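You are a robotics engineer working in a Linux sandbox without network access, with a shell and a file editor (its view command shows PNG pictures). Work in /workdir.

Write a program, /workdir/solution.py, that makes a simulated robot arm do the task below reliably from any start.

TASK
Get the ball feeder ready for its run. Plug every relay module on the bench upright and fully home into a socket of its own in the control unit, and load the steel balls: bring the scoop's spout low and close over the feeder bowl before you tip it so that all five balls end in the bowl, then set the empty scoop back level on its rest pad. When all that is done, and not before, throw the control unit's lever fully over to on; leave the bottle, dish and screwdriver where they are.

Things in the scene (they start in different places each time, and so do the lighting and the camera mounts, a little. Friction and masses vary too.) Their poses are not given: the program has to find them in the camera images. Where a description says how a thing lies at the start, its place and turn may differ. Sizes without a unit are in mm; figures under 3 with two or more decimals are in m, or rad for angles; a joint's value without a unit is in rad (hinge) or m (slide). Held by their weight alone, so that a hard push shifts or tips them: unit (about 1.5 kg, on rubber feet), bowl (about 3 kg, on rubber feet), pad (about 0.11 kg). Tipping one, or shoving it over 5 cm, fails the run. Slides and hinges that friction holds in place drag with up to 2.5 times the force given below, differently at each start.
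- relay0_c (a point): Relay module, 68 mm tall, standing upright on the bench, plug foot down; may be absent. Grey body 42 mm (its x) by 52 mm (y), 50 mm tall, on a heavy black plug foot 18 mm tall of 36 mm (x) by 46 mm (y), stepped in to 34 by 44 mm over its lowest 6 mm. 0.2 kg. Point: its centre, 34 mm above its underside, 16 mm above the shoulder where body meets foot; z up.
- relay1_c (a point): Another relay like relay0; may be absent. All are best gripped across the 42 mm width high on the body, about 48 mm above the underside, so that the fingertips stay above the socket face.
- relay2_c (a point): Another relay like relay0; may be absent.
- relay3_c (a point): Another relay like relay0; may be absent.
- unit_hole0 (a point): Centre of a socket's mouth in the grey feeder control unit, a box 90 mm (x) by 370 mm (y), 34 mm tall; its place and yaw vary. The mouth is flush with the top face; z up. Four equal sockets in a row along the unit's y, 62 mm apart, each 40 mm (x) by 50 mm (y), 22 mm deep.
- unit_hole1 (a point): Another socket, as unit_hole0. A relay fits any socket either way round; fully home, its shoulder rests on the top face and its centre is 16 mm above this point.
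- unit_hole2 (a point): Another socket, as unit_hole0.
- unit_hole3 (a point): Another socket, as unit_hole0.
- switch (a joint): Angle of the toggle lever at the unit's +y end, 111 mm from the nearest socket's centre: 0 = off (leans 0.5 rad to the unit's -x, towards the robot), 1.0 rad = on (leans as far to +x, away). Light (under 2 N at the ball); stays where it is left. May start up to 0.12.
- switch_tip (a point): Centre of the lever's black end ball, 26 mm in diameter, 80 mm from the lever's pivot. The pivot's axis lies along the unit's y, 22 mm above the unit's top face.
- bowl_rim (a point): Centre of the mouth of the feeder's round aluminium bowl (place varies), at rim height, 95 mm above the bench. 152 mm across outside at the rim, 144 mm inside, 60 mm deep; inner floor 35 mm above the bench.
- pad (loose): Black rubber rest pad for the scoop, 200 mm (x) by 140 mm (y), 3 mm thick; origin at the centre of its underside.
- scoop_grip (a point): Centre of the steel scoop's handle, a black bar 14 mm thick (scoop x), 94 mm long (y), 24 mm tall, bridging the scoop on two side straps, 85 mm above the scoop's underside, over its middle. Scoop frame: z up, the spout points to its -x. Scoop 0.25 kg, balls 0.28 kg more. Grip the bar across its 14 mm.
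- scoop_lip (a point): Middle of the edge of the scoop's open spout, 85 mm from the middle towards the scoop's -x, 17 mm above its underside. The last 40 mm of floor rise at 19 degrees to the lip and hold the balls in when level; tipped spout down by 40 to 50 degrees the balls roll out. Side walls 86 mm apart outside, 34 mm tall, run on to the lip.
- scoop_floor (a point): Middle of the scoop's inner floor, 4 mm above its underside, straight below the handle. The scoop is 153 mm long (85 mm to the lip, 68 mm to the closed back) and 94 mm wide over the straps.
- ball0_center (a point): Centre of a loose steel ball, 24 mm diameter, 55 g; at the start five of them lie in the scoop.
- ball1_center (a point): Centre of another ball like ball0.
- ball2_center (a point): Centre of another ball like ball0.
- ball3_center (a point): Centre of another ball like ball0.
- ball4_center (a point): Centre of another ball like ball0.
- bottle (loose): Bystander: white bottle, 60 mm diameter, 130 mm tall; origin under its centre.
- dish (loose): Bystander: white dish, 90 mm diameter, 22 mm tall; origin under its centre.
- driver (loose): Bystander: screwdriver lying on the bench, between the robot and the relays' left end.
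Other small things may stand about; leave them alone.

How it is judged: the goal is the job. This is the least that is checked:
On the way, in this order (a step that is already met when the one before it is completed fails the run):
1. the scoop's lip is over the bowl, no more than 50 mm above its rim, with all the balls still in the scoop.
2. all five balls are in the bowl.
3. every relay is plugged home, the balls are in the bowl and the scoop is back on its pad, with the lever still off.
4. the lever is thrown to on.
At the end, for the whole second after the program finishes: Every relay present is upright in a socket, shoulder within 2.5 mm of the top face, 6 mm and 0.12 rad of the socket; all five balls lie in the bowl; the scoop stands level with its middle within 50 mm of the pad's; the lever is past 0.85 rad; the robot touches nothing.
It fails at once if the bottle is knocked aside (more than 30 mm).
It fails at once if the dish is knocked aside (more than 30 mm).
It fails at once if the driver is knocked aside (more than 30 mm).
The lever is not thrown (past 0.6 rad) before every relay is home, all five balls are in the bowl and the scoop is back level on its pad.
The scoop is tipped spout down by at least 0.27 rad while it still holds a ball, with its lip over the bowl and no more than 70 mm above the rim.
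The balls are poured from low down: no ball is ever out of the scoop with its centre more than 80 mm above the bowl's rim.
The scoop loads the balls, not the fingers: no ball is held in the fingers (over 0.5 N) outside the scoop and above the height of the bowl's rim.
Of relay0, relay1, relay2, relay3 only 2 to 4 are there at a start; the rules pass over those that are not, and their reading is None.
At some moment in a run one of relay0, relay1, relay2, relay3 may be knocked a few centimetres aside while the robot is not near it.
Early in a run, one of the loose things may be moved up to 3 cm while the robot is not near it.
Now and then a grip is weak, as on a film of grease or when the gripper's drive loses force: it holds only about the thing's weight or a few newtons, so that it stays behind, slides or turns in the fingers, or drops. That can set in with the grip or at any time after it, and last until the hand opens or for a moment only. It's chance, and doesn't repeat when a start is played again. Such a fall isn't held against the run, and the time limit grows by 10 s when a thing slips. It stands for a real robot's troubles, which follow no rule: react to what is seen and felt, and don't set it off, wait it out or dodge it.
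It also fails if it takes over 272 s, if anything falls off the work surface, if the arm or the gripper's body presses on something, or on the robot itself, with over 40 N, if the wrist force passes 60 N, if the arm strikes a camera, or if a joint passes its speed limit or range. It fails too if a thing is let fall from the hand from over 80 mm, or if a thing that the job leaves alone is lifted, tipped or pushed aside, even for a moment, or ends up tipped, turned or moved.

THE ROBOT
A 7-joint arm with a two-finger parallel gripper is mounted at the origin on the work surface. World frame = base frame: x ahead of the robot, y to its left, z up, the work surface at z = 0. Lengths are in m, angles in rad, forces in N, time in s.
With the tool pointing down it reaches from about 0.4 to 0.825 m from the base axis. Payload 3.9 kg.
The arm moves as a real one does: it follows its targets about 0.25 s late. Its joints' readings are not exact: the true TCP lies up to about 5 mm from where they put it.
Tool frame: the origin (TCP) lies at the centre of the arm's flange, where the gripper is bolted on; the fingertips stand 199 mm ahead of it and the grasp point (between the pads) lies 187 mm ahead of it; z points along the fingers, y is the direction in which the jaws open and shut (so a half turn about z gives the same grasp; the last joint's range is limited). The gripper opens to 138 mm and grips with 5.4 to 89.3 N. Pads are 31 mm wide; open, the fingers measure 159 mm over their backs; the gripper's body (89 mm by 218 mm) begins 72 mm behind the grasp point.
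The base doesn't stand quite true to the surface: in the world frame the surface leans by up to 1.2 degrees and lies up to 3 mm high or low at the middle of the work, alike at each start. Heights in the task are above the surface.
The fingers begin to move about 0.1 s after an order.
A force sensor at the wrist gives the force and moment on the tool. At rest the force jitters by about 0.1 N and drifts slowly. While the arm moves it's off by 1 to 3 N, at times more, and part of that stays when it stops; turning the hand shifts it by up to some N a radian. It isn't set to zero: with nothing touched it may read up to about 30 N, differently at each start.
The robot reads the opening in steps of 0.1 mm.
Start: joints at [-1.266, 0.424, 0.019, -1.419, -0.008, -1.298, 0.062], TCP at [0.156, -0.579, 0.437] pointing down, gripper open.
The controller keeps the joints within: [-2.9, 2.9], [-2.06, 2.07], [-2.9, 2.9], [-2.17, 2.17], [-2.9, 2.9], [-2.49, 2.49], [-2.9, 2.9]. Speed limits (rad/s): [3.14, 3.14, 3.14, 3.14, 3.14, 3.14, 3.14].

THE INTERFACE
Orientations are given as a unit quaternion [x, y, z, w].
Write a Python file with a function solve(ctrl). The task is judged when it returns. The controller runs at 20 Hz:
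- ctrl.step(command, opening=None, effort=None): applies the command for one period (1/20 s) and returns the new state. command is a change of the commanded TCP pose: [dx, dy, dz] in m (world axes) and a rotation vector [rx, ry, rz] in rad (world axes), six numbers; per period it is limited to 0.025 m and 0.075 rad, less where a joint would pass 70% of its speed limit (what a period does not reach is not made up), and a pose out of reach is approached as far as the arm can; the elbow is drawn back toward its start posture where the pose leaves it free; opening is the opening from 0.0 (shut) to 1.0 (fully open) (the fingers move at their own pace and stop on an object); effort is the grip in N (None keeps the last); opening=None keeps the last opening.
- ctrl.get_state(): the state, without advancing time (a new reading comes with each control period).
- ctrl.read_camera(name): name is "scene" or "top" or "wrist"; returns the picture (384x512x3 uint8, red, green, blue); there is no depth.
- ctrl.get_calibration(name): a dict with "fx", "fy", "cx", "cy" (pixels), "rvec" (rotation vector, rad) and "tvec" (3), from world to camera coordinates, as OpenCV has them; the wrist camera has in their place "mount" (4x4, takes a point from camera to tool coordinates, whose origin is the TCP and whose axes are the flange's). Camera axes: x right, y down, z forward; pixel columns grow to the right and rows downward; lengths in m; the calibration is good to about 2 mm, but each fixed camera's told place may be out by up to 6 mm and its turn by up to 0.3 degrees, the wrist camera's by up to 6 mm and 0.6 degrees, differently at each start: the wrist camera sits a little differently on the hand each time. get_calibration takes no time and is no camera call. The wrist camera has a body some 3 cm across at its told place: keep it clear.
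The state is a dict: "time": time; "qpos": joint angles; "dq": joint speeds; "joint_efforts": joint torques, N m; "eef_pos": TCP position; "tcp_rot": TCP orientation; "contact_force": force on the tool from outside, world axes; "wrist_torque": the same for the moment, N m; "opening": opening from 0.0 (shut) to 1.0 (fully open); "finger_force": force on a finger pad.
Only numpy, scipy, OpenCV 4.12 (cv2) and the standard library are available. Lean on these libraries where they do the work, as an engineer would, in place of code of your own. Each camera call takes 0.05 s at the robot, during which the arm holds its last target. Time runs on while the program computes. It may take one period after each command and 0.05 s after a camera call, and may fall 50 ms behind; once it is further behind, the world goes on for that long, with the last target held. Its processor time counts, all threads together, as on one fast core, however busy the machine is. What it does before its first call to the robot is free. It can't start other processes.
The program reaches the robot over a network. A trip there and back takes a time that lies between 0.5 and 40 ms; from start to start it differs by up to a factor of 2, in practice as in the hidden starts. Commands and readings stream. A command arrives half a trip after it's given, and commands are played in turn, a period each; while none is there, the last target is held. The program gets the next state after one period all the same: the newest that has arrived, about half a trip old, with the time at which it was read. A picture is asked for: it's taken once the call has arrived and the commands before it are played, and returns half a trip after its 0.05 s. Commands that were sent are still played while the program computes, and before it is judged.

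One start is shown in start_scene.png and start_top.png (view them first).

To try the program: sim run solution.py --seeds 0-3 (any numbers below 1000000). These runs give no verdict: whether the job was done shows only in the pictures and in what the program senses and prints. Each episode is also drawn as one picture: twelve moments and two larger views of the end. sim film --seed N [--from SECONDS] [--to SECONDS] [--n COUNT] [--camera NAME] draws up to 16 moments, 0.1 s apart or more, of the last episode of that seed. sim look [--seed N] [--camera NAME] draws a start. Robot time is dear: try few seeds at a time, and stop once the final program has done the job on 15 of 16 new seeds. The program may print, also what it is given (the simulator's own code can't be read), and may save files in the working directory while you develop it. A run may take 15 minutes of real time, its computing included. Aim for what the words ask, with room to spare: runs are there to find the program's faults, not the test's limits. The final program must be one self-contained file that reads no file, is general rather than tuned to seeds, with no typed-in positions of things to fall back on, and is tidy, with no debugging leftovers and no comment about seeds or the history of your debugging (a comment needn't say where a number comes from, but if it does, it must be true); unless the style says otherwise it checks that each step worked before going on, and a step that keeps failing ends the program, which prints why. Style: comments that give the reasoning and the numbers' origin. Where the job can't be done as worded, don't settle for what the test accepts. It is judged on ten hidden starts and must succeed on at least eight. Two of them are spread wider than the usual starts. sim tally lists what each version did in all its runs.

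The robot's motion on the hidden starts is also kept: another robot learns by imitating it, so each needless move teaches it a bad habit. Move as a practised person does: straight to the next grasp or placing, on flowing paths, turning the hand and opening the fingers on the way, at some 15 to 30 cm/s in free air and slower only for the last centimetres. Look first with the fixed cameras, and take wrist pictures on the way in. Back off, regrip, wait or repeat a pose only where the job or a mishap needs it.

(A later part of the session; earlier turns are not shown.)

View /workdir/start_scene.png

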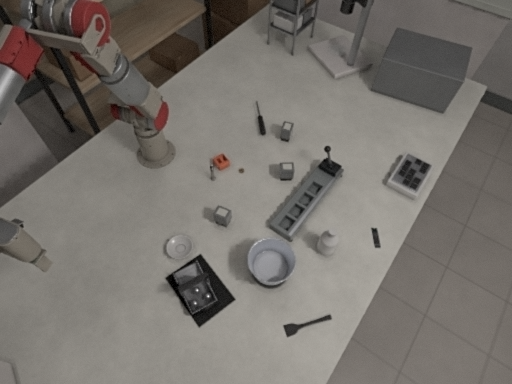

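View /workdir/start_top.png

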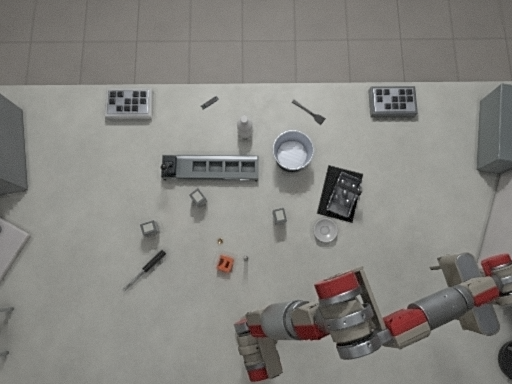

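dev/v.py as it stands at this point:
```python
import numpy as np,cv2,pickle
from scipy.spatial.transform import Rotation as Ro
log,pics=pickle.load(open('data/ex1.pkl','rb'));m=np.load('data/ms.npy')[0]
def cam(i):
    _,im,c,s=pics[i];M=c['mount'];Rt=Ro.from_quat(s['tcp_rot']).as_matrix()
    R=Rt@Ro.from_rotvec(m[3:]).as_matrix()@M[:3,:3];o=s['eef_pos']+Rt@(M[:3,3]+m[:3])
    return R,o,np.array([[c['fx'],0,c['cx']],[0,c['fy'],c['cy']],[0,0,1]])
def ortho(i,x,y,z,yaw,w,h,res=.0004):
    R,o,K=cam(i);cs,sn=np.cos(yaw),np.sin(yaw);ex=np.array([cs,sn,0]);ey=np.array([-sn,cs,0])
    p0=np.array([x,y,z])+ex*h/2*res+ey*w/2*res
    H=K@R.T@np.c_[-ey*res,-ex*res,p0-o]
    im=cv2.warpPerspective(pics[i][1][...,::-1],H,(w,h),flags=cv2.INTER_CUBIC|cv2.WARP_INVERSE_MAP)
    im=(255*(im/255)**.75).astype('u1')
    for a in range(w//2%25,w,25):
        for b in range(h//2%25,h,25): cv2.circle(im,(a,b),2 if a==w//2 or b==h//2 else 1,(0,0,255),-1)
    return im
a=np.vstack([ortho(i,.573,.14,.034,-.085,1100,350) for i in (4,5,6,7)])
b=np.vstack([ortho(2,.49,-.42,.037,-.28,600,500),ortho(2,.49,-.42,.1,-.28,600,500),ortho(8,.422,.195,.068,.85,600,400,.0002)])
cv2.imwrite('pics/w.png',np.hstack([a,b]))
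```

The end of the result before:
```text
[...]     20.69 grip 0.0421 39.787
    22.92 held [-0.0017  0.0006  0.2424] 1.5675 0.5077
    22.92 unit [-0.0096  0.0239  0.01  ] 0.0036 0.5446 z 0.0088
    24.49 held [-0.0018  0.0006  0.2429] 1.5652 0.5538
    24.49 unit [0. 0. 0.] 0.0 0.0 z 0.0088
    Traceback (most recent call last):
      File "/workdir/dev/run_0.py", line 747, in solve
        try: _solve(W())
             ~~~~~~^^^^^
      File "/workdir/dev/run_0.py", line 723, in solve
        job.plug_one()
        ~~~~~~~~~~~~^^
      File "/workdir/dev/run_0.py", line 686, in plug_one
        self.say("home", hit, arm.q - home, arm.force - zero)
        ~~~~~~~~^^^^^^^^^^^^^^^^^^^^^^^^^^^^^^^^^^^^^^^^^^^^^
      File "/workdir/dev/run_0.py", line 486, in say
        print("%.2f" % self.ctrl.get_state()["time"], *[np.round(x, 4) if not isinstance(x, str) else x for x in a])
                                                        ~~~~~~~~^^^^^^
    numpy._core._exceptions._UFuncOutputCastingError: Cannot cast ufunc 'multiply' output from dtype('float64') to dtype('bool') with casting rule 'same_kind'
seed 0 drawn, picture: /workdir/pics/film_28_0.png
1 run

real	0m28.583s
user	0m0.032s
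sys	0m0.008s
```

```bash
cd /workdir; cat > dev/show.py <<'E'
import sys,pickle,numpy as np,cv2
def show(seed,idx=None,f=1.25,cols=3,draw=True,out='pics/w.png',gam=.75):
    d=pickle.load(open(f'data/r_{seed}.pkl','rb'));ims=[]
    for i,(n,im,a,b) in enumerate(d['pics']):
        if (idx is None and (n!='wrist' or i<3)) or (idx is not None and i not in idx):continue
        im=cv2.resize((255*(im[...,::-1]/255)**gam).astype('u1'),None,fx=f,fy=f,interpolation=cv2.INTER_CUBIC)
        for F in d['fits']:
            if F['pic']==i and draw:
                p=F['outline'][0]@F['T'][:3,:3].T+F['T'][:3,3];q=p@F['P'][:,:3].T+F['P'][:,3]
                for u,v in q[:,:2]/q[:,2:]:cv2.circle(im,(int((u+.5)*f),int((v+.5)*f)),0,(0,0,255) if F['name']!='RELAY' else (0,200,0),-1)
        cv2.putText(im,'%s #%d t=%.1f'%(seed,i,b['time']),(5,20),0,.6,(255,0,0),2);ims.append(im)
    while len(ims)%cols:ims.append(ims[0]*0)
    cv2.imwrite(out,np.vstack([np.hstack(ims[i:i+cols]) for i in range(0,len(ims),cols)]))
if __name__=='__main__':
    idx=eval(sys.argv[2]) if len(sys.argv)>2 else None
    show(sys.argv[1],idx,*[eval(a) for a in sys.argv[3:]])
E
cat > dev/log.py <<'E'
import sys,pickle,numpy as np
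d=pickle.load(open(f'data/r_{sys.argv[1]}.pkl','rb'));a,b=map(float,sys.argv[2:4]);k=int(sys.argv[4]) if len(sys.argv)>4 else 1
np.set_printoptions(suppress=True,linewidth=200)
for c,o,e,s in d['log'][::k]:
    if a<=s['time']<=b:print('%.2f'%s['time'],(c[:3]*1e3).round(1),(s['eef_pos']*1e3).round(1),s['contact_force'].round(1),s['wrist_torque'].round(2),'%.1f %.1f'%(s['opening']*138,s['finger_force']))
E
python3 dev/show.py 0; python3 dev/log.py 0 14.2 15.9;echo; python3 dev/log.py 0 24.5 27
```

View /workdir/pics/w.png

```text
14.23 [ 0.   0.  -1.5] [ 482.1 -416.7  290.2] [  7.4  13.6 -25.9] [ 0.56 -0.09  0.14] 13.8 60.0
14.28 [ 0.   0.  -1.5] [ 483.2 -415.1  285.5] [  8.2  13.3 -25.6] [ 0.58 -0.1   0.15] 13.8 60.0
14.33 [ 0.   0.  -1.3] [ 484.5 -413.5  281.8] [  8.7  14.5 -24.9] [ 0.67 -0.18  0.15] 13.8 60.0
14.38 [ 0.   0.  -0.8] [ 485.  -412.9  278.7] [  8.7  13.4 -25.1] [ 0.63 -0.16  0.14] 13.8 60.0
14.43 [ 0.   0.  -0.3] [ 484.9 -413.2  276.1] [  8.   13.6 -25.9] [ 0.54 -0.1   0.15] 13.8 60.0
14.48 [ 0.  0. -0.] [ 484.7 -413.5  273.9] [  7.9  13.5 -24.9] [ 0.55 -0.1   0.15] 13.8 60.0
14.53 [0. 0. 0.] [ 484.8 -413.6  272.1] [  8.2  13.7 -25. ] [ 0.58 -0.1   0.14] 13.8 60.0
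14.58 [0. 0. 0.] [ 484.9 -413.5  270.7] [  8.6  13.5 -25.7] [ 0.57 -0.13  0.15] 13.8 60.0
14.63 [0. 0. 0.] [ 484.7 -413.6  270.3] [  7.8  14.  -21.6] [ 0.72 -0.24  0.17] 13.8 60.0
14.68 [0. 0. 0.] [ 484.7 -413.6  270.2] [  7.   14.6 -18.8] [ 0.61 -0.26  0.14] 13.8 60.0
14.73 [0. 0. 0.] [ 484.7 -413.6  270.2] [  7.4  14.6 -18. ] [ 0.71 -0.31  0.15] 13.8 60.0
14.78 [0. 0. 0.] [ 484.6 -413.6  270.1] [  7.1  14.9 -16.2] [ 0.69 -0.37  0.15] 13.8 60.1
14.83 [0. 0. 0.] [ 484.6 -413.7  270. ] [  7.   15.  -15.9] [ 0.71 -0.39  0.15] 13.8 60.1
14.88 [0. 0. 0.] [ 484.6 -413.7  270. ] [  7.1  15.  -15.5] [ 0.72 -0.4   0.15] 13.8 60.1
14.93 [0. 0. 0.] [ 484.6 -413.7  270. ] [  7.1  15.  -15. ] [ 0.71 -0.41  0.15] 13.8 60.1
14.98 [0. 0. 0.] [ 484.6 -413.7  270. ] [  7.   15.2 -14.8] [ 0.73 -0.4   0.15] 13.8 60.1
15.03 [0. 0. 0.] [ 484.6 -413.7  270. ] [  7.   15.1 -14.4] [ 0.72 -0.44  0.15] 13.8 60.1
15.08 [0. 0. 0.] [ 484.6 -413.7  270. ] [  6.9  15.3 -14. ] [ 0.73 -0.43  0.15] 13.8 60.1
15.13 [0. 0. 0.] [ 484.6 -413.7  270. ] [  6.8  15.3 -13.8] [ 0.72 -0.45  0.15] 13.8 60.1
15.18 [0. 0. 0.] [ 484.6 -413.7  269.9] [  6.8  15.3 -13.5] [ 0.72 -0.46  0.14] 13.8 60.1
15.23 [0. 0. 0.] [ 484.6 -413.7  269.9] [  6.9  15.1 -13.3] [ 0.73 -0.46  0.15] 13.8 60.1
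15.28 [0. 0. 0.] [ 484.6 -413.8  269.9] [  6.9  15.3 -13. ] [ 0.72 -0.48  0.14] 13.8 60.1
15.33 [0. 0. 0.] [ 484.6 -413.8  269.9] [  6.8  15.3 -12.8] [ 0.74 -0.48  0.16] 13.8 60.1
15.38 [0. 0. 0.] [ 484.6 -413.8  269.9] [  6.7  15.2 -12.6] [ 0.73 -0.47  0.15] 13.8 60.1
15.43 [0. 0. 0.] [ 484.7 -413.8  269.9] [  6.7  15.3 -12.4] [ 0.75 -0.48  0.14] 13.8 60.1
15.48 [0. 0. 0.] [ 484.7 -413.8  269.9] [  6.6  15.4 -12.1] [ 0.74 -0.48  0.14] 13.8 60.1
15.53 [0. 0. 0.] [ 484.7 -413.8  269.9] [  6.6  15.3 -12. ] [ 0.75 -0.49  0.14] 13.8 60.1
15.58 [0. 0. 0.] [ 484.7 -413.8  269.9] [  6.7  15.3 -11.7] [ 0.73 -0.5   0.15] 13.8 60.1
15.63 [0. 0. 0.] [ 484.6 -413.8  269.3] [  8.3  13.1 -20.9] [ 0.55 -0.09  0.15] 15.8 0.0
15.68 [0. 0. 0.] [ 484.3 -413.5  266.9] [  8.7  13.7 -25.7] [ 0.6  -0.11  0.14] 24.8 0.0
15.73 [0. 0. 0.] [ 484.2 -413.4  267.2] [  8.7  14.2 -22.7] [ 0.61 -0.1   0.15] 37.0 0.0
15.78 [0.  0.  0.2] [ 484.4 -413.5  267.4] [  8.5  14.  -22.3] [ 0.57 -0.1   0.16] 50.0 0.0
15.83 [0.  0.  1.3] [ 484.3 -413.5  266.8] [  8.4  13.6 -24.2] [ 0.54 -0.13  0.15] 59.1 0.0
15.88 [0.  0.  3.1] [ 484.2 -413.3  267.3] [  7.9  14.2 -22.4] [ 0.62 -0.08  0.14] 62.3 0.0

24.54 [-0.   0.  -0.1] [561.7 225.8 295.4] [  4.3  13.1 -25.1] [ 0.61 -0.24 -0.09] 42.1 39.8
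24.59 [-0.   0.  -0.4] [562.  224.9 294.8] [  6.   12.2 -24.9] [ 0.43 -0.4  -0.12] 42.1 39.8
24.64 [-0.   0.1 -0.9] [562.7 222.4 294.5] [  6.   10.6 -25.2] [ 0.21 -0.43 -0.12] 42.1 39.8
24.69 [-0.   0.  -1.4] [563.4 220.2 294.2] [  5.3  11.  -25.4] [ 0.29 -0.4  -0.11] 42.1 39.8
24.74 [-0.   0.  -1.7] [564.  218.3 293.8] [  5.   10.1 -25.4] [ 0.3  -0.41 -0.12] 42.1 39.8
24.79 [ 0.   0.  -1.8] [564.6 216.5 293.3] [  5.2  10.3 -25.2] [ 0.3  -0.4  -0.12] 42.1 39.8
24.84 [ 0.   0.  -1.8] [565.2 215.  292.7] [  6.7  10.5 -25.7] [ 0.29 -0.42 -0.11] 42.1 39.8
24.89 [ 0.   0.  -1.8] [565.8 213.8 291.8] [  5.7  10.7 -25.7] [ 0.3 -0.4 -0.1] 42.1 39.8
24.94 [ 0.   0.  -1.8] [566.2 213.1 290.7] [  7.   10.2 -25.4] [ 0.2  -0.54 -0.12] 42.1 39.8
24.99 [ 0.   0.  -1.8] [565.8 213.4 289.2] [  5.9   9.3 -25.3] [ 0.23 -0.44 -0.09] 42.1 39.8
25.04 [ 0.   0.  -1.8] [565.2 214.5 287.4] [  5.9   9.7 -26.2] [ 0.24 -0.4  -0.11] 42.1 39.8
25.09 [ 0.   0.  -1.8] [564.7 216.  285.7] [  6.3  11.  -26. ] [ 0.32 -0.43 -0.11] 42.1 39.8
25.14 [ 0.   0.  -1.8] [564.2 217.3 284.1] [  5.9  10.2 -25.2] [ 0.32 -0.42 -0.12] 42.1 39.8
25.19 [ 0.   0.  -1.8] [563.7 218.6 282.5] [  6.   10.2 -25.7] [ 0.31 -0.42 -0.12] 42.1 39.8
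25.24 [ 0.   0.  -1.8] [563.2 219.8 280.8] [  6.3   9.4 -25.2] [ 0.3  -0.42 -0.11] 42.1 39.8
25.29 [ 0.   0.  -1.7] [562.8 221.  279. ] [  6.1  10.4 -25.2] [ 0.3  -0.42 -0.1 ] 42.1 39.8
25.34 [ 0.   0.  -1.6] [562.5 221.9 277.6] [  5.    8.7 -17.9] [ 0.01 -0.66 -0.13] 42.1 39.7
```

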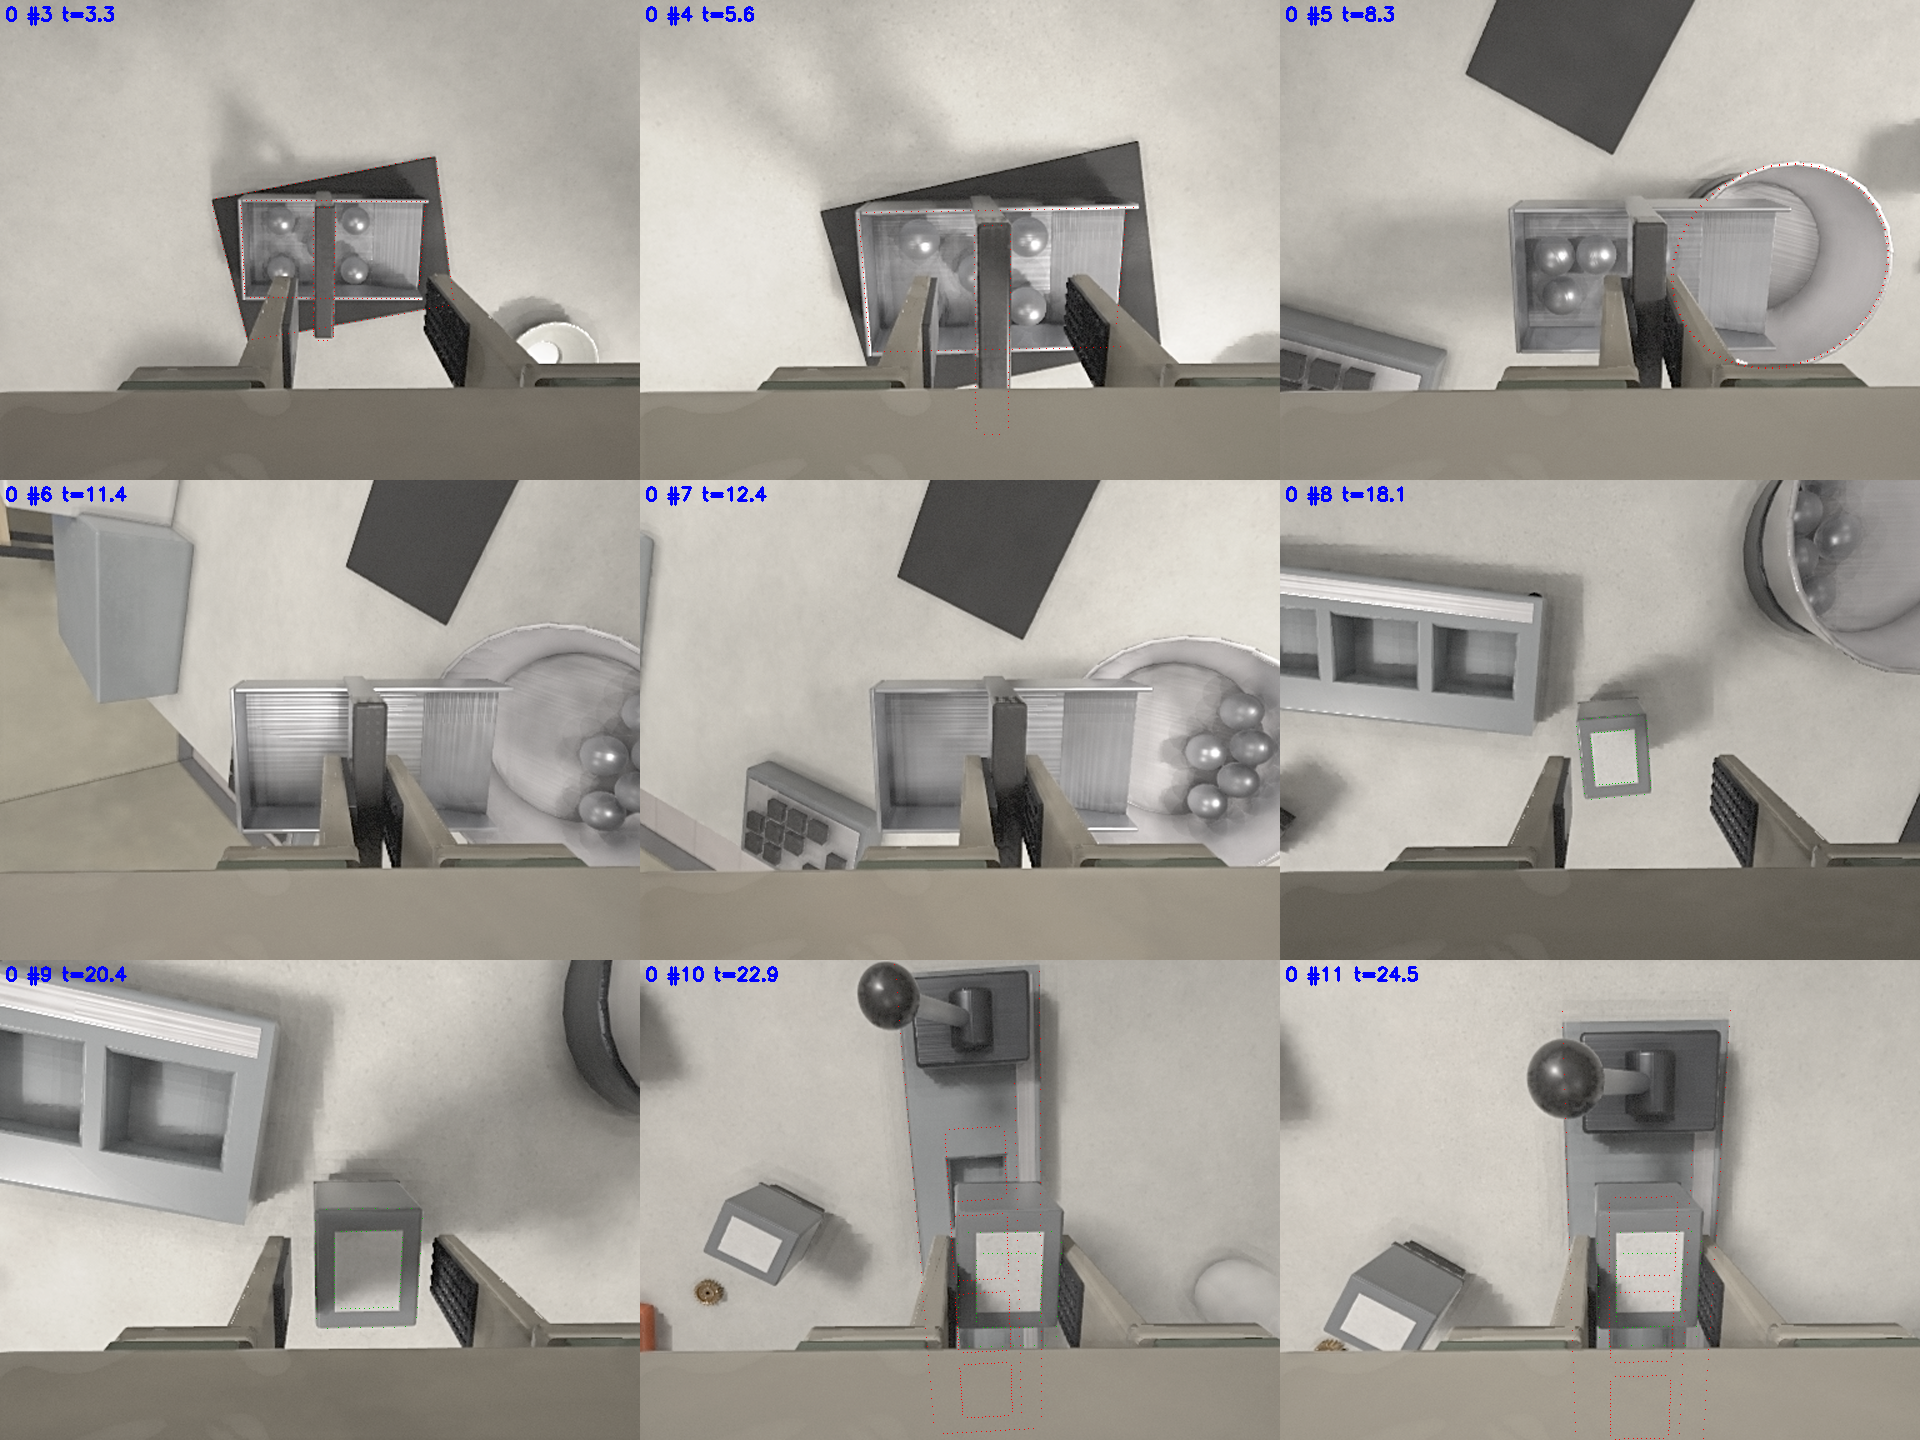

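```bash
cd /workdir; python3 -c "import matplotlib" ; python3 - <<'E'
import pickle,numpy as np
np.set_printoptions(suppress=True,linewidth=220)
d=pickle.load(open('data/r_0.pkl','rb'))
L=d['log'];c=np.cumsum([l[0][:3] for l in L],0)+d['pics'][2][3]['eef_pos']+[-.0062,-.001,.0006]
print(d['pics'][2][3]['eef_pos'])
for i,l in enumerate(L):
    s=l[3]
    if s['time']>21.5 or s['time']<1.7: print('%.2f'%s['time'],(c[i]*1e3).round(1),((s['eef_pos']-c[i])*1e3).round(1),l[0][3:].round(3),s['qpos'].round(3),s['contact_force'].round(0))
E
```

```text
[ 0.16260348 -0.57823142  0.43677796]
1.39 [ 156.5 -579.2  437.4] [ 6.   0.9 -0.6] [-0.  0. -0.] [-1.262  0.424  0.026 -1.42  -0.004 -1.296  0.062] [  7.  14. -23.]
1.44 [ 157.4 -578.8  437.4] [ 5.1  0.5 -0.6] [-0.     0.    -0.002] [-1.262  0.424  0.026 -1.42  -0.004 -1.296  0.061] [  7.  14. -23.]
1.49 [ 159.5 -577.8  437.4] [ 3.1 -0.4 -0.6] [-0.     0.    -0.004] [-1.261  0.424  0.026 -1.42  -0.004 -1.295  0.061] [  8.  14. -23.]
1.54 [ 163.5 -576.   437.4] [-0.9 -2.3 -0.6] [-0.     0.    -0.008] [-1.262  0.424  0.026 -1.42  -0.004 -1.295  0.061] [  7.  14. -23.]
1.59 [ 169.3 -573.3  437.4] [-6.8 -5.  -0.6] [-0.     0.    -0.012] [-1.262  0.424  0.026 -1.42  -0.004 -1.295  0.063] [  7.  14. -23.]
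1.64 [ 177.3 -569.6  437.4] [-14.6  -8.5  -0.5] [ 0.     0.    -0.016] [-1.261  0.424  0.026 -1.42  -0.004 -1.295  0.067] [  8.  14. -23.]
1.69 [ 187.1 -565.1  437.4] [-23.7 -12.6  -0. ] [ 0.    0.   -0.02] [-1.259  0.423  0.025 -1.42  -0.004 -1.296  0.075] [  7.  14. -24.]
21.54 [507.  -39.1 342.5] [-10.4 -37.9 -23. ] [0.    0.    0.057] [-0.131  0.347  0.057 -1.861 -0.036 -0.937 -0.187] [  4.  12. -24.]
21.59 [510.6 -26.8 342.5] [-13.2 -47.5 -16.9] [ 0.    -0.     0.061] [-0.128  0.34   0.061 -1.853 -0.036 -0.952 -0.2  ] [  5.  12. -25.]
21.64 [514.2 -14.3 342.5] [-15.6 -56.4 -12.4] [-0.    -0.     0.062] [-0.127  0.335  0.068 -1.847 -0.036 -0.964 -0.216] [  5.  13. -25.]
21.69 [517.9  -1.9 342.5] [-17.5 -64.2  -9.1] [0.    0.    0.062] [-0.119  0.333  0.071 -1.841 -0.039 -0.972 -0.234] [  4.  11. -25.]
21.74 [521.6  10.6 342.5] [-19.2 -70.1  -6.7] [0.    0.    0.062] [-0.11   0.331  0.076 -1.835 -0.042 -0.98  -0.256] [  5.  12. -25.]
21.79 [525.2  23.1 342.5] [-20.1 -73.8  -5.1] [-0.    -0.     0.062] [-0.1    0.332  0.086 -1.83  -0.047 -0.988 -0.278] [  4.  11. -25.]
21.84 [528.9  35.6 342.5] [-20.6 -74.9  -3.5] [0.    0.    0.062] [-0.088  0.332  0.1   -1.825 -0.051 -0.993 -0.304] [  6.  12. -25.]
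21.89 [532.6  48.  342.5] [-20.7 -74.7  -1.4] [0.    0.    0.062] [-0.076  0.332  0.116 -1.819 -0.056 -0.997 -0.333] [  5.  10. -25.]
21.94 [536.2  60.5 342.5] [-20.4 -73.7   0.2] [-0.    -0.     0.062] [-0.064  0.333  0.134 -1.812 -0.062 -1.001 -0.364] [  6.  13. -23.]
21.99 [539.9  73.  342.5] [-19.8 -71.9   1. ] [0.    0.    0.062] [-0.051  0.336  0.153 -1.804 -0.068 -1.004 -0.395] [  5.  11. -24.]
22.04 [543.5  85.5 342.5] [-19.4 -70.2   1.3] [-0.    -0.     0.062] [-0.035  0.341  0.167 -1.797 -0.074 -1.004 -0.427] [  6.  11. -25.]
22.09 [547.2  97.9 342.5] [-19.5 -68.4   1.7] [0.    0.    0.062] [-0.019  0.346  0.181 -1.788 -0.08  -1.008 -0.46 ] [  6.  11. -25.]
22.14 [550.9 110.4 342.5] [-19.7 -66.7   1.8] [-0.    -0.     0.062] [-0.004  0.352  0.195 -1.778 -0.086 -1.013 -0.493] [  6.  14. -26.]
22.19 [554.5 122.9 342.5] [-19.7 -66.8   1.8] [-0.     0.     0.062] [ 0.008  0.359  0.209 -1.768 -0.092 -1.017 -0.527] [  5.  13. -27.]
22.24 [558.2 135.3 342.5] [-19.6 -67.8   1.9] [ 0.    -0.     0.062] [ 0.02   0.367  0.222 -1.757 -0.101 -1.022 -0.561] [  4.  11. -24.]
22.29 [561.8 147.7 342.5] [-19.5 -68.3   1.9] [0.    0.    0.061] [ 0.031  0.375  0.235 -1.745 -0.108 -1.027 -0.596] [  5.  12. -25.]
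22.34 [565.2 159.3 342.5] [-19.2 -67.6   1.9] [0.    0.    0.058] [ 0.043  0.383  0.248 -1.733 -0.115 -1.033 -0.631] [  5.  12. -26.]
22.39 [568.3 169.5 342.5] [-18.5 -65.4   1.9] [0.    0.    0.051] [ 0.055  0.392  0.261 -1.719 -0.123 -1.039 -0.666] [  5.  13. -26.]
22.44 [570.7 177.9 342.5] [-17.3 -61.2   1.9] [0.    0.    0.042] [ 0.067  0.402  0.274 -1.705 -0.13  -1.045 -0.702] [  5.  12. -26.]
22.49 [572.6 184.2 342.4] [-15.6 -55.1   2. ] [-0.    -0.     0.031] [ 0.079  0.412  0.286 -1.69  -0.138 -1.051 -0.737] [  4.  11. -25.]
22.54 [573.8 188.4 341.9] [-13.6 -47.2   2.5] [-0.    -0.     0.021] [ 0.09   0.421  0.297 -1.676 -0.144 -1.057 -0.771] [  5.  13. -26.]
22.59 [574.5 190.7 341.1] [-11.3 -38.8   3.2] [0.    0.    0.011] [ 0.101  0.431  0.307 -1.662 -0.151 -1.063 -0.803] [  4.  12. -24.]
22.64 [574.7 191.5 340.6] [ -8.9 -30.4   3.7] [-0.    -0.     0.004] [ 0.111  0.439  0.315 -1.65  -0.156 -1.069 -0.831] [  4.  11. -25.]
22.69 [574.8 191.7 340.5] [ -6.8 -22.7   3.6] [-0.     0.     0.001] [ 0.12   0.446  0.32  -1.639 -0.16  -1.073 -0.856] [  6.  11. -24.]
22.74 [574.8 191.7 340.5] [ -5.2 -16.4   3.2] [0. 0. 0.] [ 0.128  0.452  0.323 -1.63  -0.163 -1.076 -0.876] [  6.  12. -24.]
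22.79 [574.8 191.7 340.5] [ -4.  -11.8   2.8] [0. 0. 0.] [ 0.135  0.457  0.323 -1.624 -0.165 -1.078 -0.891] [  6.  12. -26.]
22.84 [574.8 191.7 340.5] [-3.1 -8.4  2.4] [0. 0. 0.] [ 0.141  0.461  0.323 -1.618 -0.166 -1.08  -0.904] [  7.  11. -26.]
22.97 [574.7 191.7 340.6] [-1.9 -2.6  1.2] [0. 0. 0.] [ 0.154  0.468  0.318 -1.61  -0.166 -1.082 -0.925] [  5.  11. -26.]
23.02 [574.5 192.3 341.4] [-1.3 -2.1  0.2] [-0. -0.  0.] [ 0.157  0.47   0.315 -1.608 -0.166 -1.083 -0.93 ] [  5.  11. -25.]
23.07 [574.  193.6 343.2] [-0.4 -3.2 -1.9] [0. 0. 0.] [ 0.16   0.471  0.312 -1.606 -0.166 -1.083 -0.933] [  6.  10. -25.]
23.12 [573.1 195.9 345.8] [ 0.9 -5.6 -4.6] [0. 0. 0.] [ 0.164  0.472  0.307 -1.605 -0.165 -1.083 -0.936] [  6.  11. -25.]
23.17 [571.9 199.  348.6] [ 2.3 -9.4 -7.4] [ 0. -0.  0.] [ 0.167  0.472  0.301 -1.603 -0.163 -1.084 -0.939] [  6.  11. -26.]
23.22 [570.4 202.8 351. ] [  4.  -14.1  -9.2] [0. 0. 0.] [ 0.171  0.472  0.293 -1.601 -0.16  -1.086 -0.941] [  6.  11. -25.]
23.27 [568.9 206.8 352.4] [  5.7 -18.9  -9.8] [ 0. -0.  0.] [ 0.174  0.472  0.288 -1.599 -0.158 -1.09  -0.941] [  5.  10. -25.]
23.32 [567.4 210.5 352.8] [  7.5 -22.7  -9.5] [-0.  0.  0.] [ 0.175  0.472  0.285 -1.596 -0.155 -1.093 -0.941] [  6.  10. -26.]
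23.37 [566.2 213.5 352.9] [  8.9 -25.4  -8.5] [-0.  0.  0.] [ 0.179  0.473  0.281 -1.593 -0.153 -1.096 -0.94 ] [  8.   8. -25.]
23.42 [565.4 215.6 352.7] [  8.6 -23.9  -7.3] [0. 0. 0.] [ 0.187  0.472  0.278 -1.59  -0.151 -1.1   -0.937] [  7.   8. -25.]
23.47 [565.  216.8 352.1] [  7.2 -19.   -6.1] [-0.  0.  0.] [ 0.198  0.472  0.276 -1.588 -0.146 -1.102 -0.934] [  6.  10. -25.]
23.52 [564.8 217.3 350.7] [  5.4 -13.3  -4.2] [0. 0. 0.] [ 0.21   0.472  0.274 -1.586 -0.143 -1.103 -0.931] [  6.  12. -26.]
23.57 [564.8 217.3 348.3] [ 3.1 -7.5 -1.1] [0. 0. 0.] [ 0.223  0.472  0.27  -1.585 -0.141 -1.104 -0.928] [  7.  10. -26.]
23.62 [564.8 217.3 344.9] [ 0.8 -1.8  3.1] [0. 0. 0.] [ 0.235  0.471  0.268 -1.584 -0.139 -1.105 -0.926] [  7.  10. -26.]
23.67 [564.8 217.3 340.5] [-1.   3.7  8. ] [0. 0. 0.] [ 0.241  0.47   0.272 -1.583 -0.137 -1.105 -0.925] [  4.  11. -25.]
23.72 [564.8 217.3 335.3] [-2.5  7.4 13. ] [0. 0. 0.] [ 0.248  0.47   0.27  -1.583 -0.133 -1.103 -0.926] [  5.  14. -25.]
23.77 [564.8 217.3 329.6] [-2.5  6.7 18.5] [0. 0. 0.] [ 0.252  0.47   0.264 -1.584 -0.132 -1.103 -0.926] [  5.  13. -25.]
23.82 [564.8 217.3 323.6] [-1.2  4.  24.6] [0. 0. 0.] [ 0.254  0.47   0.254 -1.583 -0.133 -1.098 -0.926] [  7.  10. -25.]
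23.87 [564.8 217.3 317.6] [ 0.3  1.4 30.4] [0. 0. 0.] [ 0.257  0.47   0.243 -1.583 -0.132 -1.09  -0.926] [  6.  10. -24.]
23.92 [564.8 217.3 311.8] [ 1.9 -0.9 34. ] [0. 0. 0.] [ 0.26   0.473  0.233 -1.586 -0.131 -1.078 -0.926] [  7.  10. -24.]
23.97 [564.8 217.3 306.6] [ 2.8 -3.  34.2] [0. 0. 0.] [ 0.263  0.478  0.225 -1.591 -0.13  -1.065 -0.926] [  8.  10. -25.]
24.02 [564.8 217.3 302.1] [ 2.4 -4.8 32.3] [0. 0. 0.] [ 0.263  0.484  0.22  -1.599 -0.128 -1.057 -0.926] [  5.  11. -26.]
24.07 [564.8 217.3 298.6] [ 2.1 -6.3 29.2] [0. 0. 0.] [ 0.264  0.491  0.216 -1.606 -0.127 -1.049 -0.926] [  5.  11. -27.]
24.12 [564.8 217.3 296.2] [ 2.  -7.5 25.3] [0. 0. 0.] [ 0.265  0.498  0.212 -1.612 -0.127 -1.04  -0.927] [  6.  11. -26.]
24.17 [564.8 217.3 294.7] [ 1.9 -7.4 20.8] [0. 0. 0.] [ 0.269  0.504  0.207 -1.618 -0.127 -1.029 -0.928] [  6.   9. -26.]
24.22 [564.8 217.3 294.1] [ 1.4 -5.5 16.3] [0. 0. 0.] [ 0.274  0.51   0.204 -1.622 -0.125 -1.017 -0.929] [  7.  11. -25.]
24.27 [564.8 217.3 293.9] [ 0.9 -3.2 12.2] [0. 0. 0.] [ 0.279  0.515  0.202 -1.626 -0.124 -1.007 -0.93 ] [  7.  10. -26.]
24.32 [564.8 217.3 293.9] [ 0.3 -0.7  8.6] [0. 0. 0.] [ 0.283  0.519  0.201 -1.629 -0.122 -0.999 -0.931] [  6.  10. -25.]
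24.37 [564.8 217.3 293.9] [-0.4  1.8  5.9] [0. 0. 0.] [ 0.287  0.522  0.201 -1.631 -0.121 -0.992 -0.933] [  6.  10. -26.]
24.42 [564.8 217.3 293.9] [-1.   4.3  3.9] [0. 0. 0.] [ 0.293  0.525  0.198 -1.632 -0.119 -0.987 -0.934] [  6.  11. -25.]
24.54 [564.8 217.3 293.8] [-3.   8.5  1.6] [ 0.  0. -0.] [ 0.309  0.528  0.187 -1.634 -0.114 -0.981 -0.939] [  4.  13. -25.]
24.59 [564.7 217.4 293.4] [-2.7  7.5  1.3] [ 0.     0.    -0.001] [ 0.31   0.529  0.183 -1.634 -0.113 -0.981 -0.94 ] [  6.  12. -25.]
24.64 [564.7 217.4 292.6] [-2.  5.  2.] [-0.    -0.    -0.001] [ 0.31   0.53   0.178 -1.634 -0.113 -0.98  -0.941] [  6.  11. -25.]
24.69 [564.7 217.4 291.2] [-1.3  2.8  3. ] [-0.     0.    -0.001] [ 0.309  0.53   0.174 -1.634 -0.112 -0.98  -0.942] [  5.  11. -25.]
24.74 [564.7 217.4 289.5] [-0.7  0.8  4.3] [ 0. -0. -0.] [ 0.308  0.531  0.171 -1.634 -0.11  -0.98  -0.943] [  5.  10. -25.]
24.79 [564.7 217.4 287.7] [-0.1 -0.9  5.6] [0. 0. 0.] [ 0.307  0.531  0.167 -1.634 -0.108 -0.979 -0.944] [  5.  10. -25.]
24.84 [564.7 217.4 286. ] [ 0.5 -2.4  6.7] [0. 0. 0.] [ 0.307  0.533  0.164 -1.634 -0.107 -0.978 -0.944] [  7.  11. -26.]
24.89 [564.7 217.4 284.2] [ 1.1 -3.7  7.5] [0. 0. 0.] [ 0.307  0.534  0.161 -1.634 -0.105 -0.976 -0.945] [  6.  11. -26.]
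24.94 [564.7 217.4 282.5] [ 1.5 -4.4  8.2] [0. 0. 0.] [ 0.309  0.536  0.156 -1.634 -0.104 -0.973 -0.946] [  7.  10. -25.]
24.99 [564.7 217.4 280.7] [ 1.1 -4.1  8.5] [0. 0. 0.] [ 0.312  0.538  0.153 -1.635 -0.103 -0.97  -0.947] [  6.   9. -25.]
25.04 [564.7 217.4 279. ] [ 0.5 -2.9  8.4] [0. 0. 0.] [ 0.315  0.54   0.151 -1.636 -0.101 -0.967 -0.948] [  6.  10. -26.]
25.09 [564.7 217.4 277.2] [ 0.  -1.4  8.5] [0. 0. 0.] [ 0.319  0.542  0.149 -1.637 -0.099 -0.964 -0.949] [  6.  11. -26.]
25.14 [564.7 217.4 275.5] [-0.5 -0.1  8.6] [0. 0. 0.] [ 0.323  0.544  0.146 -1.638 -0.098 -0.96  -0.951] [  6.  10. -25.]
25.19 [564.7 217.4 273.7] [-1.   1.2  8.7] [0. 0. 0.] [ 0.328  0.546  0.143 -1.639 -0.097 -0.957 -0.952] [  6.  10. -26.]
25.24 [564.7 217.4 272. ] [-1.5  2.4  8.8] [0. 0. 0.] [ 0.332  0.549  0.14  -1.64  -0.095 -0.954 -0.953] [  6.   9. -25.]
25.29 [564.7 217.4 270.2] [-1.9  3.5  8.8] [0. 0. 0.] [ 0.336  0.551  0.137 -1.642 -0.094 -0.95  -0.954] [  6.  10. -25.]
25.34 [564.7 217.4 268.6] [-2.2  4.5  9. ] [0. 0. 0.] [ 0.34   0.553  0.134 -1.642 -0.094 -0.948 -0.952] [  5.   9. -18.]
Traceback (most recent call last):
  File "<string>", line 1, in <module>
    import matplotlib
ModuleNotFoundError: No module named 'matplotlib'
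```

```bash
cd /workdir; cat > dev/plot.py <<'E'
import numpy as np,cv2
def plot(panels,out='pics/p.png',W=1800,H=260):
    ims=[];cols=[(0,0,220),(0,150,0),(220,0,0),(0,0,0),(200,0,200),(0,160,200),(150,150,0)]
    for name,t,Y,lim in panels:
        Y=np.array(Y).reshape(len(t),-1);t=np.array(t);im=np.full((H,W,3),255,'u1');lo,hi=lim or (Y.min(),Y.max())
        fx=lambda a:(a-t[0])/(t[-1]-t[0])*(W-1);fy=lambda a:(hi-np.clip(a,lo,hi))/(hi-lo)*(H-1)
        for s in range(int(t[0])+1,int(t[-1])+1):
            cv2.line(im,(int(fx(s)),0),(int(fx(s)),H),(225,225,225));
            if t[-1]-t[0]<35 or s%2==0:cv2.putText(im,str(s),(int(fx(s)),H-4),0,.4,(0,0,0))
        for v in np.linspace(lo,hi,5):cv2.line(im,(0,int(fy(v))),(W,int(fy(v))),(200,200,200));cv2.putText(im,'%.3g'%v,(0,int(fy(v))+11),0,.4,(0,0,0))
        for k in range(Y.shape[1]):cv2.polylines(im,[(np.c_[fx(t),fy(Y[:,k])]*8).astype('i4')],False,cols[k],1,cv2.LINE_AA,3)
        cv2.putText(im,name,(60,15),0,.5,(0,0,0));ims.append(im)
    cv2.imwrite(out,np.vstack(ims))
E
cat > dev/kin.py <<'E'
import sys;sys.path.insert(0,'dev')
import pickle,numpy as np
from scipy.optimize import least_squares
from scipy.spatial.transform import Rotation as Ro
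from plot import plot
np.set_printoptions(suppress=True,linewidth=200,precision=4)
log,_=pickle.load(open('data/ex1.pkl','rb'));d=pickle.load(open('data/r_0.pkl','rb'))
S=[l[2] for l in log]+[l[3] for l in d['log']]
Q=np.array([s['qpos'] for s in S]);P=np.array([s['eef_pos'] for s in S]);R=Ro.from_quat([s['tcp_rot'] for s in S])
def fk(q,L,sg):
    r=Ro.identity(len(q));p=np.zeros((len(q),3))
    for i in range(7):
        r=r*Ro.from_rotvec(np.outer(q[:,i]*sg[i],[0,0,1] if i%2==0 else [0,1,0]));p=p+r.apply(L[i])
    return p,r
import itertools
best=min(((( fk(Q[::20],np.zeros((7,3)),sg)[1].inv()*R[::20]).as_matrix().std(0).sum(),sg) for sg in itertools.product([1,-1],repeat=7)))
print(best);sg=best[1];print((fk(Q,np.zeros((7,3)),sg)[1].inv()*R).mean().as_matrix())
r=least_squares(lambda x:np.r_[(fk(Q,x.reshape(7,3),sg)[0]-P).ravel(),1e-5*x],np.zeros(21));print(r.x.reshape(7,3),abs(r.fun).max())
t=np.array([l[2]['time'] for l in log]);c=np.array([l[0] for l in log])+[-.0062,-.001,.0006];p=P[:len(log)]
from scipy.signal import lfilter
def lag(c):
    a=np.exp(-.05/.1);x=c-c[0]
    for _ in range(2):x=lfilter([1-a],[1,-a],x,axis=0)
    return np.vstack([np.zeros((3,3)),x[:-3]])*.5+np.vstack([np.zeros((2,3)),x[:-2]])*.5+c[0]
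L=d['log'];c2=np.cumsum([l[0][:3] for l in L],0)+d['pics'][2][3]['eef_pos']+[-.0062,-.001,.0006];t2=[l[3]['time'] for l in L];n=len(log)
plot([('err',t,(p-lag(c))*1e3,(-10,10)),('dq',t,[s['dq'][[0,1,2,3]] for s in S[:n]],(-.3,.3)),('err',t2,(P[n:]-lag(c2))*1e3,(-10,10)),('dq',t2,[s['dq'][[0,1,2,3]] for s in S[n:]],(-.3,.3)),('tau',t2,[s['joint_efforts'][[0,2]] for s in S[n:]],None),('q',t2,Q[n:,[0,2,4]],None)])
E
python3 dev/kin.py
```

View /workdir/pics/p.png

```text
(np.float64(9.644171044875732e-16), (1, 1, 1, -1, 1, -1, 1))
[[-1. -0.  0.]
 [ 0. -1. -0.]
 [ 0.  0.  1.]]
[[ 0.      0.0328  0.2339]
 [-0.      0.0328  0.251 ]
 [ 0.     -0.0285  0.2509]
 [-0.     -0.0285  0.2031]
 [ 0.     -0.0207  0.2031]
 [-0.     -0.0207  0.0721]
 [ 0.     -0.      0.0721]] 2.5095000013104047e-06
```

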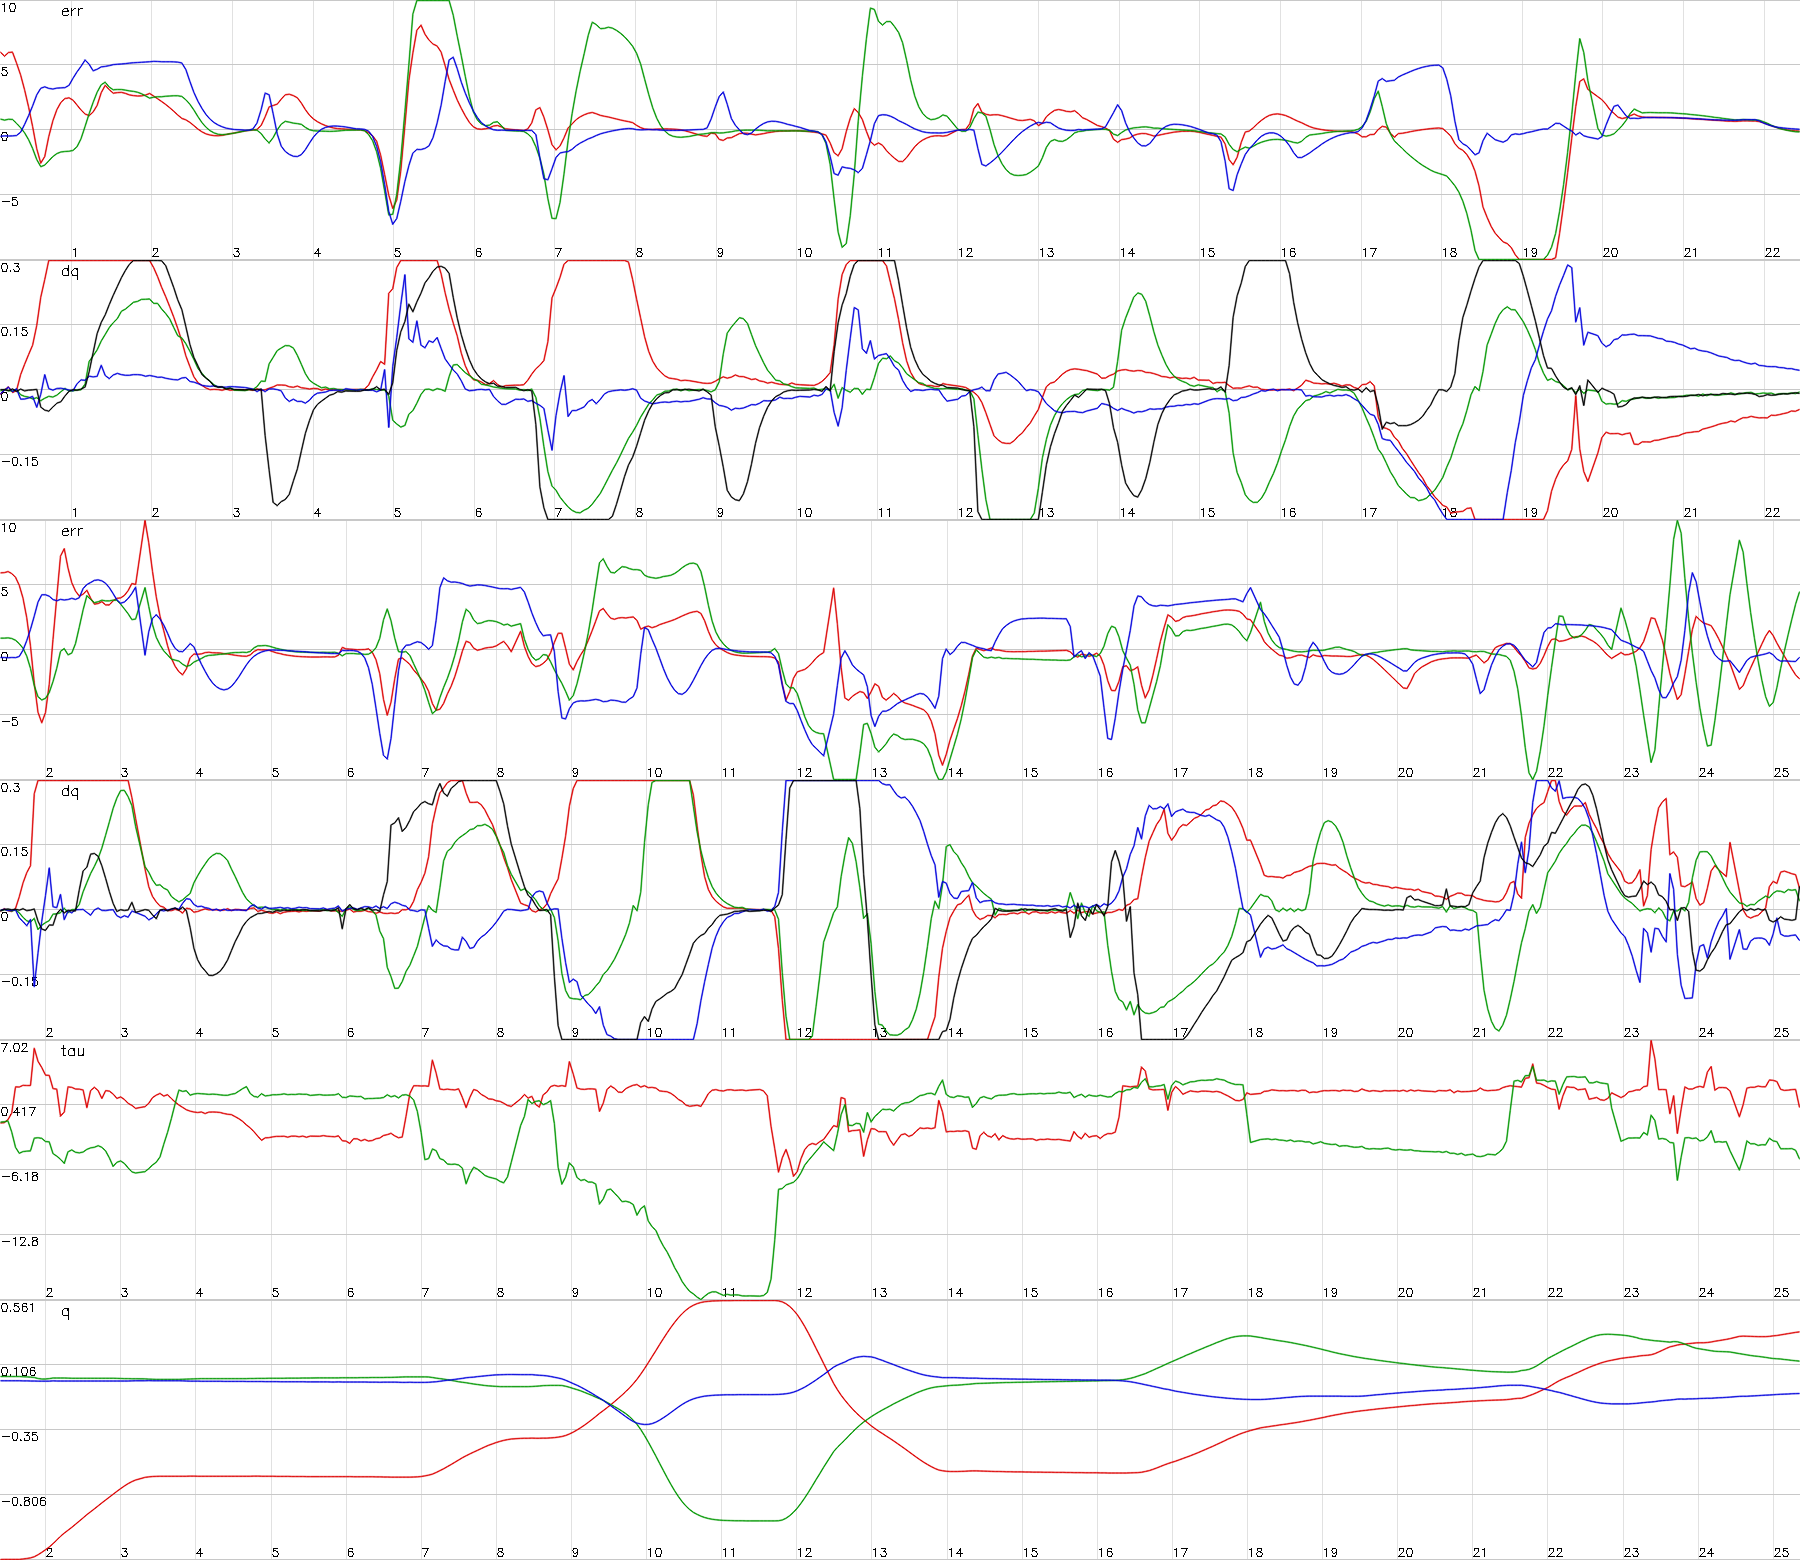

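```bash
cd /workdir; cat > dev/ex2.py <<'E'
import numpy as np
def solve(ctrl):
    for i in range(40):
        s=ctrl.step(np.zeros(6))
        if i%4==0:print(round(s['time'],2),(s['eef_pos']*1e3).round(1),s['qpos'].round(4),s['joint_efforts'].round(1))
E
sim run dev/ex2.py --seeds 5
```

```text
seed 5: ran (3.32 s)
  peaks (forces smoothed over 0.04 s; joint_speed as a share of its limit): {'wrist_N': 0.73, 'joint_speed': 0.01}
  printed:
    0.04 [ 162.5 -578.2  436.7] [-1.2615  0.4244  0.0263 -1.4197 -0.0038 -1.2955  0.0615] [ -1.4 -42.1  -1.3  19.5  -0.9  -0.1   0. ]
    0.24 [ 162.7 -578.2  436.8] [-1.2614  0.4243  0.0264 -1.4196 -0.0034 -1.2955  0.0616] [ -1.4 -42.1  -1.2  19.5  -0.7  -0.    0. ]
    0.44 [ 162.6 -578.2  436.8] [-1.2615  0.4243  0.0263 -1.4196 -0.0035 -1.2955  0.0615] [ -1.5 -42.1  -1.3  19.4  -0.8  -0.    0. ]
    0.64 [ 162.4 -578.3  436.8] [-1.2617  0.4243  0.0262 -1.4195 -0.0037 -1.2955  0.0615] [ -1.4 -42.2  -1.3  19.5  -0.8  -0.2  -0. ]
    0.84 [ 162.5 -578.2  436.8] [-1.2616  0.4243  0.0263 -1.4195 -0.0036 -1.2955  0.0615] [ -1.4 -42.   -1.3  19.5  -0.8  -0.2  -0. ]
    1.04 [ 162.6 -578.2  436.8] [-1.2615  0.4243  0.0263 -1.4195 -0.0035 -1.2955  0.0615] [ -1.4 -42.1  -1.3  19.5  -0.9   0.   -0. ]
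    1.24 [ 162.5 -578.3  436.8] [-1.2616  0.4243  0.0262 -1.4195 -0.0036 -1.2955  0.0615] [ -1.5 -42.1  -1.3  19.6  -0.9  -0.1  -0. ]
    1.44 [ 162.5 -578.3  436.8] [-1.2616  0.4243  0.0263 -1.4195 -0.0036 -1.2955  0.0615] [ -1.4 -42.1  -1.3  19.5  -0.8   0.    0.1]
    1.64 [ 162.6 -578.2  436.8] [-1.2615  0.4243  0.0263 -1.4196 -0.0035 -1.2955  0.0615] [ -1.4 -42.1  -1.3  19.5  -0.8  -0.1  -0. ]
    1.84 [ 162.5 -578.3  436.8] [-1.2616  0.4243  0.0263 -1.4195 -0.0036 -1.2955  0.0615] [ -1.4 -42.1  -1.3  19.5  -0.9  -0.1   0. ]
seed 5 drawn, picture: /workdir/pics/film_29_5.png
1 run
```

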